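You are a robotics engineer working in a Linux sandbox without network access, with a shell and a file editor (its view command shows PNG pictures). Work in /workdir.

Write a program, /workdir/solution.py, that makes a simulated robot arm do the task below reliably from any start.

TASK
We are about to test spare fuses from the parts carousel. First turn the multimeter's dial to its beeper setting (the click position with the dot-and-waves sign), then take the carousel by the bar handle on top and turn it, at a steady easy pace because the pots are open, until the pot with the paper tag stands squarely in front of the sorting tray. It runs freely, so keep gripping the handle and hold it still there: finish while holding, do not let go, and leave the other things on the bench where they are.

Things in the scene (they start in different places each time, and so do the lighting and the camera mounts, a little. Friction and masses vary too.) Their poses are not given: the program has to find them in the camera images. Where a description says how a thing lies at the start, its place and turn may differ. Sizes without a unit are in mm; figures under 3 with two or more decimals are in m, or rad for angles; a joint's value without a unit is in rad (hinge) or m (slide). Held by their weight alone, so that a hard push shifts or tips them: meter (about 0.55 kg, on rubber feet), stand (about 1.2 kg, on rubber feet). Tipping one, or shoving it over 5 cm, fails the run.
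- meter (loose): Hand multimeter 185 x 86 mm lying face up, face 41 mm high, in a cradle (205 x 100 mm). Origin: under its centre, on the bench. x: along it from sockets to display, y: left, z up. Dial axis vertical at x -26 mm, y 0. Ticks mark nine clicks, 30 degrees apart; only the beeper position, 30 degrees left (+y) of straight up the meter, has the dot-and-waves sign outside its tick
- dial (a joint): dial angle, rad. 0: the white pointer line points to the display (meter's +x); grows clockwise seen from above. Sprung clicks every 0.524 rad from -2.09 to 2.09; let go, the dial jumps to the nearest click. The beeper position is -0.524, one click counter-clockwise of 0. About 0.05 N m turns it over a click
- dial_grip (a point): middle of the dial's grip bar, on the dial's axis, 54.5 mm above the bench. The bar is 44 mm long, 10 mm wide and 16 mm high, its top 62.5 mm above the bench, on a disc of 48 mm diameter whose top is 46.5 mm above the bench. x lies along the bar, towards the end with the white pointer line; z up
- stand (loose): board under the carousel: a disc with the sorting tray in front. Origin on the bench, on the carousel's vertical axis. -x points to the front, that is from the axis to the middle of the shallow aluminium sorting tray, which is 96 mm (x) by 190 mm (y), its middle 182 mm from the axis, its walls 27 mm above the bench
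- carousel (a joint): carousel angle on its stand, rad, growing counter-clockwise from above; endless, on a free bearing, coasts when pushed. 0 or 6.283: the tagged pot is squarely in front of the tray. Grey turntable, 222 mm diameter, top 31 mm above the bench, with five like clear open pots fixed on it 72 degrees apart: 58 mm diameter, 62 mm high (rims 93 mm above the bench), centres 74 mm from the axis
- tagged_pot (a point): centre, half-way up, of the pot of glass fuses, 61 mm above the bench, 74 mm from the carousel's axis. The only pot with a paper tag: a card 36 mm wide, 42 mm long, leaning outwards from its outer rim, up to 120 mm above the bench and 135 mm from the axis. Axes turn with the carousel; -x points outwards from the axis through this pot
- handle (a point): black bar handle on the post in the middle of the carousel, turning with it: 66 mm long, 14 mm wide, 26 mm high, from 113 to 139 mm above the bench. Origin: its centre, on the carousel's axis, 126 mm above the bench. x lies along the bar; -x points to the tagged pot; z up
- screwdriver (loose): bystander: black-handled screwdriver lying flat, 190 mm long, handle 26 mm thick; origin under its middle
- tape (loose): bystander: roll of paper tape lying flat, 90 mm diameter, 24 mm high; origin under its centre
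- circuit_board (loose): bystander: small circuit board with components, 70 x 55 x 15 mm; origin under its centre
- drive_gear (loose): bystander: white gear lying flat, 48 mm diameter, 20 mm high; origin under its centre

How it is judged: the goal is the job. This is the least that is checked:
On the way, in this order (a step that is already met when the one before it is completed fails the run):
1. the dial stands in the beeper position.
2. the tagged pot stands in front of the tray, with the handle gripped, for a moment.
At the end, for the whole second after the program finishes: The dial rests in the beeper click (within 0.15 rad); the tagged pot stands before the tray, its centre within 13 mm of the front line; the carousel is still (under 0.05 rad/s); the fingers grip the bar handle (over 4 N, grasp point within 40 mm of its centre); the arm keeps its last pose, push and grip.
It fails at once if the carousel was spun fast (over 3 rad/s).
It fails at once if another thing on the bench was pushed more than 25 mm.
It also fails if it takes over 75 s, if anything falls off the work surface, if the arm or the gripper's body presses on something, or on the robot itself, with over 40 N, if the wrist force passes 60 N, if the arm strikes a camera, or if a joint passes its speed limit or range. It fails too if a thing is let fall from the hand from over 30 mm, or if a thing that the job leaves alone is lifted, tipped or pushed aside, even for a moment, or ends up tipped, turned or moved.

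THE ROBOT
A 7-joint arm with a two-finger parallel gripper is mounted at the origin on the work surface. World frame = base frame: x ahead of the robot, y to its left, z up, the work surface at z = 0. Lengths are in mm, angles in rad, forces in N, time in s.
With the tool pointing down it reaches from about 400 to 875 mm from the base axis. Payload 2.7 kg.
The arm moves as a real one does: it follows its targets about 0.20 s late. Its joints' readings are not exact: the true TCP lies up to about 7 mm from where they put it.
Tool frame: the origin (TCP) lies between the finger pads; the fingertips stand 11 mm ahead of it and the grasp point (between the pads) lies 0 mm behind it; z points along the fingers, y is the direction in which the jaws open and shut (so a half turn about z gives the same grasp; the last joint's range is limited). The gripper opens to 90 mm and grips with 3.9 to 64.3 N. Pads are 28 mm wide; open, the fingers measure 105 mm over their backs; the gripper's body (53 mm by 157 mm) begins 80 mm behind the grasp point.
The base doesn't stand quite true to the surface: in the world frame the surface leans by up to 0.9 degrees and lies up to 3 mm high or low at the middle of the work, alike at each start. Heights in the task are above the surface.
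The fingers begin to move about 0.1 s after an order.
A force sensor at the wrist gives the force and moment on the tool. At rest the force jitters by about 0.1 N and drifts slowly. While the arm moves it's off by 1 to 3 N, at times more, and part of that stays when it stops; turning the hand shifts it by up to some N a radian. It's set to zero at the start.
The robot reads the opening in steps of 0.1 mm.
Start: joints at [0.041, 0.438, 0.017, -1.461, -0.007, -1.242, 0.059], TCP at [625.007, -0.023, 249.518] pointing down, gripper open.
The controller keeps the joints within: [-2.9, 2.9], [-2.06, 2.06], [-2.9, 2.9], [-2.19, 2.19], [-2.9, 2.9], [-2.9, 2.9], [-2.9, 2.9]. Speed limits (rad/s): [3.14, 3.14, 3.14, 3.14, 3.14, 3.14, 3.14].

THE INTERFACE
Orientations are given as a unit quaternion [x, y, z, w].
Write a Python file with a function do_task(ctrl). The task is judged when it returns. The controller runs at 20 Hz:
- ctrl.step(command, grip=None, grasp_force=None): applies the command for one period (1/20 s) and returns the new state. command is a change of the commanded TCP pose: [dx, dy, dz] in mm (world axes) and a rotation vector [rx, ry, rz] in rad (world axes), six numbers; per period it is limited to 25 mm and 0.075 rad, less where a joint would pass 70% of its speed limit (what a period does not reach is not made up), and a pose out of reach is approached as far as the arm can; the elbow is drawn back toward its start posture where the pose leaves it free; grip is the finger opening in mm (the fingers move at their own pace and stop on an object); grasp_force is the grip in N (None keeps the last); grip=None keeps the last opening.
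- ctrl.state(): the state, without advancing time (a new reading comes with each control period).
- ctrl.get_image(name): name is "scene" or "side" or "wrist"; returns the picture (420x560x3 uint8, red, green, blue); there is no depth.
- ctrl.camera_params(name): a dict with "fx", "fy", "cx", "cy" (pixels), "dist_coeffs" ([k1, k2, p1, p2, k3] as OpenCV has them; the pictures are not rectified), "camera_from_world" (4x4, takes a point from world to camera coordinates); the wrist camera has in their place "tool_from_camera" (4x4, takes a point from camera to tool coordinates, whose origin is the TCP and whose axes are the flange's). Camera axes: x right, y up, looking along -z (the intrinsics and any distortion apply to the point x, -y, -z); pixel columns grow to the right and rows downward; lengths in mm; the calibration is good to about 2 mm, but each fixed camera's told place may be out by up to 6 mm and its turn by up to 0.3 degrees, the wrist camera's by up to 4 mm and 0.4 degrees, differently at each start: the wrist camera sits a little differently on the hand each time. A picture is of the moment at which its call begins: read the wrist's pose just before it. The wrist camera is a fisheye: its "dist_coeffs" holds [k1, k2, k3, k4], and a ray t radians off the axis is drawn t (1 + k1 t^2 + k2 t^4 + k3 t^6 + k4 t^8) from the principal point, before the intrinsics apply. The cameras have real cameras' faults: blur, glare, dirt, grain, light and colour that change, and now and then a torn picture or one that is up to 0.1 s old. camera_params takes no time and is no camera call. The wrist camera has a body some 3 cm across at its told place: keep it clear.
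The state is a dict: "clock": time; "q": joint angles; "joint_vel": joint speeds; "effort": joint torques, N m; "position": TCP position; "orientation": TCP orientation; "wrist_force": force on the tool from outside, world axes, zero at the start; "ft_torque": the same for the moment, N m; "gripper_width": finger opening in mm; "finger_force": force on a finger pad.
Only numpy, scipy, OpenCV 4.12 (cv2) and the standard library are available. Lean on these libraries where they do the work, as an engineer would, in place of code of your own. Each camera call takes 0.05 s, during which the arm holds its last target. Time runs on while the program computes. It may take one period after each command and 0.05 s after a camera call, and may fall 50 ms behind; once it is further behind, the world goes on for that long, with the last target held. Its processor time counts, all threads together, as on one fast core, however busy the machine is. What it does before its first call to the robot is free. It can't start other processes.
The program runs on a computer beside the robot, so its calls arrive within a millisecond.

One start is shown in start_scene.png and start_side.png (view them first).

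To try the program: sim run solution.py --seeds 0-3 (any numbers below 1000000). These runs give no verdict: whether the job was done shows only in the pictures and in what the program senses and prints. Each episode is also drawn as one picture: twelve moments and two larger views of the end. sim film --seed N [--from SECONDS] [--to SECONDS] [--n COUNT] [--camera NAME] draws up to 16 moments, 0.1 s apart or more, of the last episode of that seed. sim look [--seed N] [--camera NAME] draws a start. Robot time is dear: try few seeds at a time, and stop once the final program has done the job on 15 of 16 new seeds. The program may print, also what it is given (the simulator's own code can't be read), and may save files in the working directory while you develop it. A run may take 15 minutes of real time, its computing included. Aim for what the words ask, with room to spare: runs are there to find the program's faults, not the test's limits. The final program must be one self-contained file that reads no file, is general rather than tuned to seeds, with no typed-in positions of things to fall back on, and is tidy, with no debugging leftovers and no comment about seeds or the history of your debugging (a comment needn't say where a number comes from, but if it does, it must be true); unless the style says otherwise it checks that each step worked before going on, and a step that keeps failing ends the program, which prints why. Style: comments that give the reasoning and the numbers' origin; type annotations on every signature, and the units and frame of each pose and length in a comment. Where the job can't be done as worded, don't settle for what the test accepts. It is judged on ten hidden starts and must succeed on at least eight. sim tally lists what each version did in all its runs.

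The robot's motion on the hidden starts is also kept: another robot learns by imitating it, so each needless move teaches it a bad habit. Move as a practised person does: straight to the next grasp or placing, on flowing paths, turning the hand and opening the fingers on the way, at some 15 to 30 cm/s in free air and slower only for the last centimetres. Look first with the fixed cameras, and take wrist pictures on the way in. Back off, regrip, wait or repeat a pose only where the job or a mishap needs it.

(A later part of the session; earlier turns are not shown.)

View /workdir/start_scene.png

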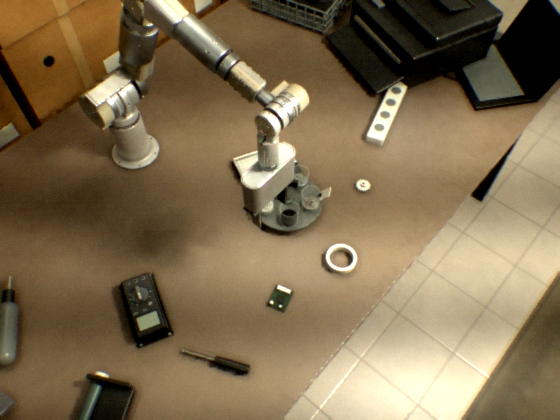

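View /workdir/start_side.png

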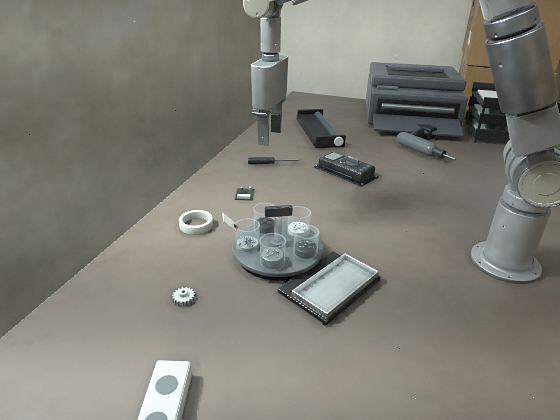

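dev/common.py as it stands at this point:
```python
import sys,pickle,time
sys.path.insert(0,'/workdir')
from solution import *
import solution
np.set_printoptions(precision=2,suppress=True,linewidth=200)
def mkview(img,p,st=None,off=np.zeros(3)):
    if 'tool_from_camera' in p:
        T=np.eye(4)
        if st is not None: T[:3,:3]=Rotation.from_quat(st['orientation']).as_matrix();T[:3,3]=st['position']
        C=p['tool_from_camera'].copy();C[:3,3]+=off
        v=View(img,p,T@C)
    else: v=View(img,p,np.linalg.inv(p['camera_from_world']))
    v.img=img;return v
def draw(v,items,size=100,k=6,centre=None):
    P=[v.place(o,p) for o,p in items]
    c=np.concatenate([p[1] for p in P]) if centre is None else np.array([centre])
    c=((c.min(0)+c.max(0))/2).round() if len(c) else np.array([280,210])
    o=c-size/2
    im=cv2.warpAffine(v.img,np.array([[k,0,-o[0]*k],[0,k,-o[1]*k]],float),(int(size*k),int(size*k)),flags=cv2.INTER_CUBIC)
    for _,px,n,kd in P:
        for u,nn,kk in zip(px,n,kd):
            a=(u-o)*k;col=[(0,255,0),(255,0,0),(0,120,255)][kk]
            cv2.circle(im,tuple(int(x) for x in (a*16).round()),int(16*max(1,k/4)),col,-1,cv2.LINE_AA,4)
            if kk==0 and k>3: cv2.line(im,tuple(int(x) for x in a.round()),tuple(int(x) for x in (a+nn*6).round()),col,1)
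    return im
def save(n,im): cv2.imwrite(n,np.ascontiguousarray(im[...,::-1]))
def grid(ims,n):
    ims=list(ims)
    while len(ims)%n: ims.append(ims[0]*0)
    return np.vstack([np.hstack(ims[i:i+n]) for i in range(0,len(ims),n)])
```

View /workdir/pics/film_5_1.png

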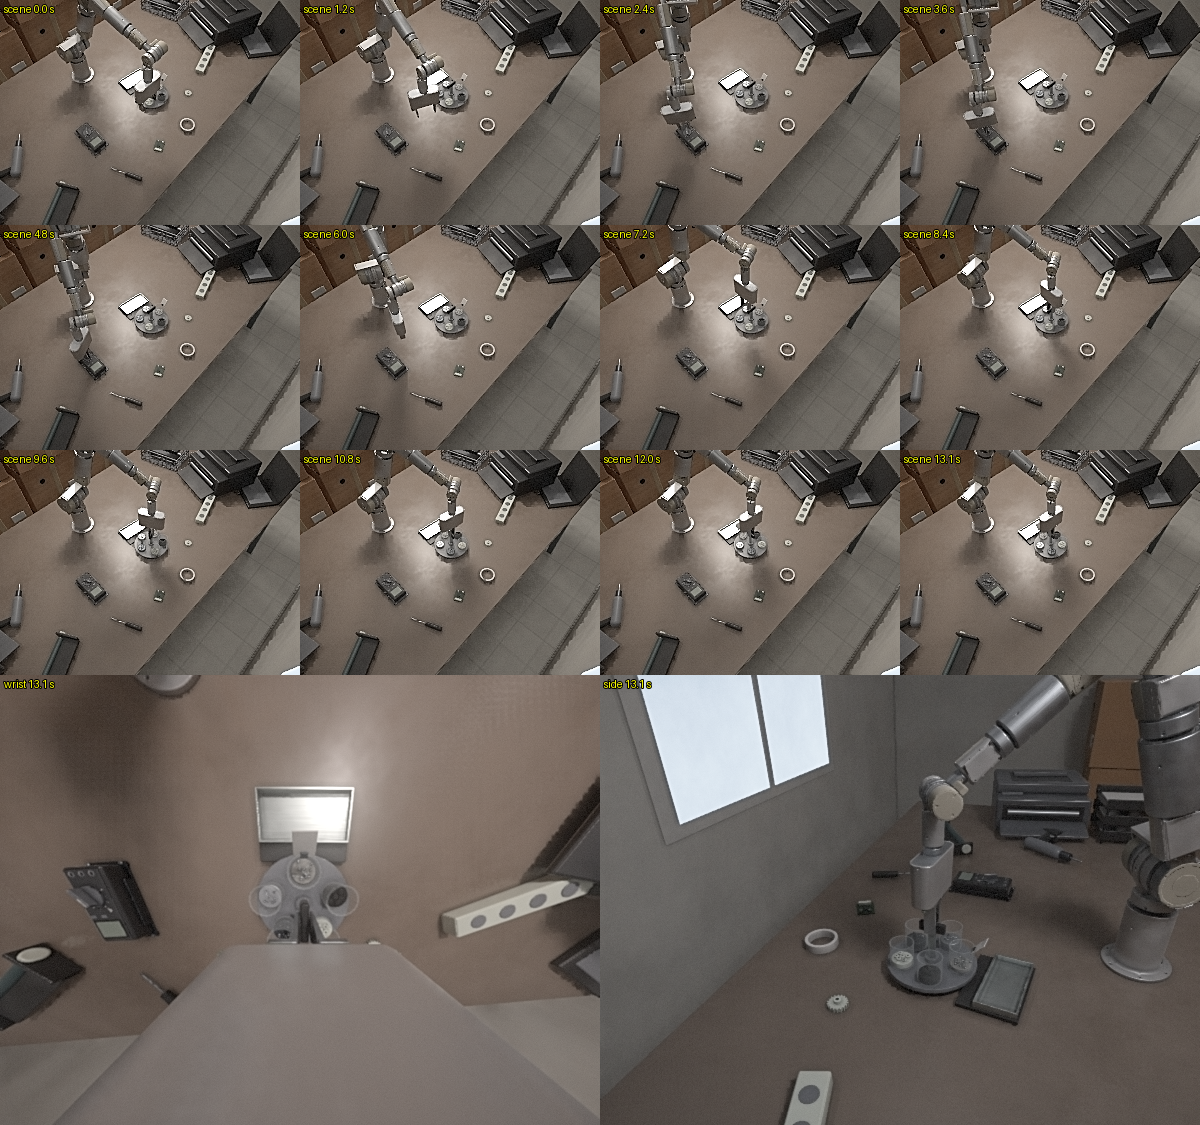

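```bash
cd /workdir; cat > dev/f.py <<'E'
from common import *
d=pickle.load(open('data/s1.pkl','rb'))
for l in d['log'][::3]:
    s=l['st'];y=l['pose'][3];M=Rotation.from_quat(s['orientation']).as_matrix()
    print('%.2f %.2f'%(s['clock'],y),s['wrist_force'].round(1),s['ft_torque'],'tf',l['tf'].round(1),None if l['load'] is None else l['load'].round(1),np.degrees(M[:2,2]),s['q'])
E
python3 dev/f.py
```

```text
0.51 -0.00 [0.1 0.1 0.1] [-0.01  0.   -0.  ] tf [0. 0.] None [-0.1  0. ] [ 0.04  0.44  0.02 -1.46 -0.01 -1.24  0.06]
0.71 -0.02 [ 0.9  1.  -0. ] [ 0.07 -0.06  0.  ] tf [0. 0.] None [0.06 0.02] [ 0.04  0.44  0.01 -1.48 -0.   -1.22  0.09]
0.91 -0.17 [ 0.3  1.7 -0.6] [ 0.08 -0.07  0.  ] tf [0. 0.] None [-0.27 -0.01] [ 0.04  0.43 -0.04 -1.56  0.02 -1.15  0.2 ]
1.11 -0.37 [-1.   0.7 -0.7] [ 0.05 -0.04 -0.01] tf [0. 0.] None [-0.36 -0.05] [ 0.01  0.41 -0.11 -1.64  0.05 -1.1   0.31]
1.31 -0.51 [-0.8  0.8  1. ] [ 0.05 -0.05 -0.01] tf [0. 0.] None [-0.26 -0.02] [-0.03  0.38 -0.15 -1.71  0.06 -1.07  0.33]
1.51 -0.57 [-0.7  0.5  0.2] [ 0.03 -0.03 -0.02] tf [0. 0.] None [-0.13 -0.02] [-0.1   0.34 -0.18 -1.76  0.07 -1.05  0.27]
1.71 -0.59 [-1.1 -0.   0.1] [ 0.03 -0.03 -0.01] tf [0. 0.] None [-0.01 -0.03] [-0.18  0.32 -0.2  -1.8   0.07 -1.03  0.18]
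1.86 -0.59 [-1.5 -0.1  2.6] [-0.03  0.04 -0.01] tf [0. 0.] None [ 0.23 -0.11] [-0.24  0.32 -0.22 -1.83  0.08 -0.99  0.1 ]
2.06 -0.60 [-2.1 -0.7 -0.3] [-0.06  0.05 -0.02] tf [0. 0.] None [ 0.41 -0.2 ] [-0.32  0.35 -0.22 -1.87  0.09 -0.93  0.01]
2.36 -0.60 [-1.4 -0.5 -0. ] [-0.03  0.04 -0.01] tf [0. 0.] None [ 0.2  -0.29] [-0.37  0.4  -0.22 -1.91  0.11 -0.84 -0.05]
2.66 -0.59 [-0.8 -0.4  0.9] [-0.02 -0.01 -0.02] tf [0. 0.] None [ 0.15 -0.12] [-0.39  0.43 -0.2  -1.92  0.12 -0.8  -0.06]
2.91 -0.58 [-1.3 -0.4 -0.3] [-0.01  0.01 -0.01] tf [0. 0.] None [-0.06  0.03] [-0.4   0.46 -0.19 -1.94  0.12 -0.75 -0.07]
3.06 -0.58 [-1.1 -0.5 -0.1] [-0.02  0.   -0.02] tf [0. 0.] None [-0.04  0.02] [-0.4   0.47 -0.18 -1.94  0.12 -0.74 -0.08]
3.36 -0.58 [-1.3 -0.2  0.1] [-0.01  0.   -0.01] tf [ 0.8 -1.7] [0. 0. 0.] [0.07 0.06] [-0.41  0.47 -0.18 -1.95  0.12 -0.74 -0.08]
3.51 -0.58 [-1.5 -0.1  2. ] [-0.11  0.16 -0.03] tf [ 0.8 -1.7] [-0.  -0.2  0.3] [0.09 0.09] [-0.41  0.47 -0.18 -1.95  0.12 -0.73 -0.07]
3.66 -0.58 [-4.4  3.8 14.7] [ 0.87  0.76 -0.06] tf [ 0.8 -1.7] [-2.   2.4  8.3] [0.04 0.1 ] [-0.41  0.47 -0.17 -1.95  0.12 -0.74 -0.07]
3.81 -0.55 [-4.6  5.4 26.4] [ 1.22  0.83 -0.09] tf [ 0.8 -1.7] [-2.8  5.5 24.6] [-0.08  0.12] [-0.42  0.47 -0.16 -1.95  0.11 -0.74 -0.12]
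3.96 -0.44 [-1.   0.5 11. ] [ 0.07 -0.01 -0.05] tf [ 0.8 -1.7] [-0.9  1.5 15. ] [-0.13  0.12] [-0.45  0.46 -0.12 -1.95  0.08 -0.73 -0.23]
4.11 -0.29 [ 2.  -2.   2.6] [-0.54 -0.43  0.01] tf [ 0.8 -1.7] [ 2.  -0.9  5. ] [-0.13  0.12] [-0.48  0.45 -0.08 -1.96  0.06 -0.73 -0.37]
4.26 -0.11 [ 1.8 -2.3  1.8] [-0.49 -0.35 -0.1 ] tf [ 0.8 -1.7] [ 2.1 -2.   1.9] [-0.19  0.18] [-0.51  0.44 -0.04 -1.97  0.03 -0.73 -0.52]
4.41 0.07 [ 1.5 -1.5  2.2] [-0.57 -0.3  -0.03] tf [ 0.8 -1.7] [ 2.2 -1.8  2.2] [-0.21  0.21] [-0.55  0.44 -0.   -1.98  0.   -0.73 -0.68]
4.56 0.23 [ 2.  -1.6  1.8] [-0.62 -0.22  0.02] tf [ 0.8 -1.7] [ 1.3 -1.6  1.6] [-0.22  0.23] [-0.57  0.43  0.03 -1.99 -0.02 -0.73 -0.81]
4.71 0.35 [ 2.  -2.1  1.2] [-0.66 -0.17  0.04] tf [ 0.8 -1.7] [ 1.5 -2.1  1.3] [-0.22  0.24] [-0.59  0.43  0.05 -1.99 -0.03 -0.73 -0.9 ]
4.86 0.42 [ 1.7 -0.5 -0.9] [-0.52 -0.13  0.04] tf [ 0.8 -1.7] [ 1.  -1.8  1.5] [-0.22  0.24] [-0.59  0.43  0.05 -1.99 -0.03 -0.73 -0.95]
5.01 0.45 [0.5 0.6 0.2] [-0.01  0.    0.01] tf [ 0.8 -1.7] None [-0.16  0.2 ] [-0.59  0.42  0.05 -1.99 -0.03 -0.73 -0.98]
5.21 0.47 [ 0.7  1.3 -0.4] [0.02 0.01 0.01] tf [ 0.8 -1.7] None [-0.23  0.16] [-0.59  0.41  0.05 -1.99 -0.03 -0.74 -0.99]
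5.41 0.47 [ 0.5  0.2 -1.4] [-0.01 -0.03  0.01] tf [ 0.8 -1.7] None [-0.22  0.07] [-0.58  0.38  0.05 -1.97 -0.03 -0.79 -1.  ]
5.56 0.52 [ 1.5 -0.2  0.3] [-0.07  0.05  0.02] tf [ 0.8 -1.7] None [-0.13 -0.08] [-0.57  0.33  0.05 -1.97 -0.03 -0.85 -1.06]
5.71 0.65 [ 0.2  0.6 -1.5] [-0.04 -0.    0.01] tf [ 0.8 -1.7] None [ 0.33 -0.01] [-0.53  0.27  0.08 -1.97 -0.03 -0.9  -1.15]
5.86 0.83 [1.1 1.2 0.6] [0.   0.01 0.01] tf [ 0.8 -1.7] None [ 0.55 -0.  ] [-0.49  0.21  0.12 -1.97 -0.03 -0.95 -1.25]
6.01 1.02 [0.5 1.9 0.9] [0.01 0.01 0.01] tf [ 0.8 -1.7] None [0.59 0.03] [-0.44  0.17  0.16 -1.98 -0.03 -0.98 -1.35]
6.16 1.20 [ 1.5  2.7 -0.3] [0.02 0.   0.02] tf [ 0.8 -1.7] None [0.58 0.07] [-0.39  0.15  0.19 -1.99 -0.03 -1.   -1.44]
6.31 1.35 [ 0.8  2.4 -0.4] [0.01 0.01 0.02] tf [ 0.8 -1.7] None [0.54 0.12] [-0.32  0.13  0.22 -2.   -0.03 -1.   -1.47]
6.46 1.44 [ 0.8  2.5 -0.6] [ 0.01 -0.    0.01] tf [ 0.8 -1.7] None [0.48 0.14] [-0.25  0.13  0.25 -2.   -0.04 -1.   -1.45]
6.61 1.49 [ 0.2  2.8 -0.5] [0.02 0.01 0.  ] tf [ 0.8 -1.7] None [0.46 0.08] [-0.18  0.13  0.26 -2.   -0.04 -1.   -1.39]
6.76 1.50 [0.7 2.5 0.4] [0.02 0.02 0.  ] tf [ 0.8 -1.7] None [0.37 0.06] [-0.11  0.15  0.28 -2.   -0.05 -1.   -1.31]
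6.91 1.51 [-0.2  2.7 -0.5] [0.02 0.02 0.01] tf [ 0.8 -1.7] None [0.46 0.1 ] [-0.03  0.17  0.29 -1.97 -0.06 -1.   -1.23]
7.06 1.52 [ 0.7  2.9 -0.4] [0.05 0.01 0.02] tf [ 0.8 -1.7] None [0.44 0.13] [ 0.04  0.19  0.3  -1.95 -0.07 -1.01 -1.15]
7.26 1.52 [ 0.5  3.2 -0.1] [ 0.1 -0.   0. ] tf [ 0.8 -1.7] None [0.3  0.13] [ 0.11  0.22  0.31 -1.91 -0.08 -1.01 -1.07]
7.56 1.52 [ 0.1  3.2 -0.5] [0.09 0.01 0.01] tf [ 0.8 -1.7] None [0.03 0.12] [ 0.18  0.28  0.31 -1.89 -0.1  -0.98 -1.  ]
7.86 1.51 [0.5 3.2 0. ] [ 0.04 -0.03  0.  ] tf [ 0.8 -1.7] None [0.34 0.2 ] [ 0.21  0.32  0.28 -1.9  -0.11 -0.93 -0.97]
8.06 1.51 [-0.   3.7 -0.2] [0.03 0.02 0.01] tf [ 0.8 -1.7] None [-0.02  0.01] [ 0.22  0.34  0.26 -1.92 -0.11 -0.89 -0.97]
8.21 1.50 [ 0.5  3.2 -0.4] [0.02 0.01 0.  ] tf [ 0.8 -1.7] None [ 0.08 -0.17] [ 0.23  0.34  0.25 -1.93 -0.11 -0.88 -0.98]
8.36 1.51 [0.5 2.8 0. ] [ 0.02 -0.    0.01] tf [ 0.8 -1.7] None [ 0.07 -0.15] [ 0.24  0.34  0.23 -1.93 -0.1  -0.88 -0.98]
8.51 1.51 [-0.9  2.2  0.6] [-0.1  -0.65 -0.04] tf [ 1.3 -1.6] [-0.1  0.  -0.2] [-0.07 -0.13] [ 0.25  0.34  0.21 -1.93 -0.09 -0.88 -0.99]
8.66 1.50 [ 2.3  1.6 -1.4] [-0.29 -0.55  0.01] tf [ 1.3 -1.6] [ 2.9 -0.4 -2. ] [ 0.01 -0.09] [ 0.26  0.34  0.2  -1.93 -0.09 -0.88 -1.  ]
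8.81 1.51 [ 0.8  0.2 -2.8] [-0.61 -0.23 -0.  ] tf [ 1.3 -1.6] [-0.7 -2.7 -0.7] [-0.03 -0.07] [ 0.27  0.34  0.19 -1.93 -0.08 -0.88 -1.01]
8.96 1.54 [ 0.1  0.3 -3.9] [-0.63 -0.21 -0.  ] tf [ 1.3 -1.6] [-0.5 -3.  -4.9] [-0.08 -0.06] [ 0.28  0.35  0.18 -1.92 -0.08 -0.88 -1.06]
9.11 1.60 [ 1.6  0.3 -4.3] [-0.57 -0.48  0.  ] tf [ 1.3 -1.6] [ 1.  -3.1 -4.3] [-0.07 -0.06] [ 0.28  0.35  0.18 -1.92 -0.08 -0.88 -1.13]
9.26 1.70 [ 1.4  3.3 -4.2] [-0.12 -0.46  0.  ] tf [ 1.3 -1.6] [ 1.   0.9 -4.6] [-0.07 -0.03] [ 0.28  0.35  0.18 -1.92 -0.08 -0.88 -1.24]
9.41 1.81 [-3.3 -0.   1.3] [-0.91  0.39 -0.  ] tf [ 1.3 -1.6] [-2.4 -3.5  0. ] [-0.13  0.07] [ 0.27  0.35  0.19 -1.92 -0.08 -0.88 -1.35]
9.56 1.93 [-2.9  1.2 -0. ] [-0.68  0.38 -0.  ] tf [ 1.3 -1.6] [-3.4 -3.   0.2] [-0.13  0.1 ] [ 0.26  0.35  0.2  -1.92 -0.08 -0.88 -1.47]
9.71 2.05 [-2.5  1.7 -0.5] [-0.57  0.28 -0.01] tf [ 1.3 -1.6] [-2.8 -2.8 -2. ] [-0.11  0.15] [ 0.26  0.35  0.21 -1.92 -0.09 -0.88 -1.58]
9.86 2.17 [-6.1  0.7 11.3] [-0.65  1.03 -0.01] tf [ 1.3 -1.6] [-5.4 -3.4  9. ] [-0.14  0.14] [ 0.25  0.35  0.22 -1.93 -0.09 -0.88 -1.7 ]
10.01 2.29 [-7.3  0.9 16.8] [-0.67  1.23 -0.  ] tf [ 1.3 -1.6] [-6.8 -3.  14.6] [-0.18  0.14] [ 0.24  0.35  0.22 -1.93 -0.09 -0.88 -1.82]
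10.16 2.41 [-2.8  2.1  7.6] [-0.42  0.19 -0.02] tf [ 1.3 -1.6] [-3.2 -2.  10.2] [-0.16  0.15] [ 0.24  0.34  0.23 -1.93 -0.1  -0.88 -1.93]
10.31 2.53 [0.9 2.7 1.9] [-0.29 -0.42 -0.03] tf [ 1.3 -1.6] [ 1.1 -1.1  3.3] [-0.14  0.18] [ 0.23  0.34  0.24 -1.93 -0.1  -0.88 -2.05]
10.46 2.65 [1.1 3.6 0.8] [-0.26 -0.56 -0.04] tf [ 1.3 -1.6] [ 2.2 -0.5  0.5] [-0.14  0.19] [ 0.23  0.34  0.24 -1.93 -0.1  -0.88 -2.17]
10.61 2.76 [1.2 3.7 0.1] [-0.27 -0.55 -0.04] tf [ 1.3 -1.6] [ 2.3 -0.5 -0.3] [-0.14  0.21] [ 0.22  0.34  0.25 -1.93 -0.1  -0.88 -2.27]
10.76 2.85 [ 0.8  5.2 -0.6] [-0.02 -0.62 -0.04] tf [ 1.3 -1.6] [2.7 0.5 0.2] [-0.14  0.21] [ 0.22  0.34  0.25 -1.93 -0.1  -0.88 -2.36]
10.91 2.92 [ 2.5  4.  -0.9] [-0.25 -0.86 -0.05] tf [ 1.3 -1.6] [ 3.   2.7 -0.7] [-0.13  0.21] [ 0.22  0.34  0.25 -1.93 -0.1  -0.88 -2.42]
11.06 2.97 [ 1.2  5.6 -0.8] [ 0.19 -0.69 -0.05] tf [ 1.3 -1.6] [ 3.6  1.  -1. ] [-0.11  0.12] [ 0.23  0.34  0.24 -1.93 -0.1  -0.88 -2.46]
11.21 3.00 [-0.6  4.7 -5.8] [ 0.12 -0.32 -0.05] tf [ 1.3 -1.6] [ 2.5  1.3 -3.5] [-0.14  0.04] [ 0.24  0.34  0.23 -1.93 -0.1  -0.88 -2.49]
11.36 3.01 [-0.7  4.6 -7.4] [ 0.16 -0.31 -0.05] tf [ 1.3 -1.6] [ 1.   1.2 -7.6] [-0.18 -0.02] [ 0.25  0.34  0.22 -1.93 -0.09 -0.88 -2.5 ]
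11.51 3.02 [ 0.2  4.5 -5.2] [ 0.33 -0.54 -0.04] tf [ 1.3 -1.6] [ 1.9  1.1 -6.1] [-0.21 -0.08] [ 0.26  0.34  0.2  -1.93 -0.09 -0.88 -2.51]
```

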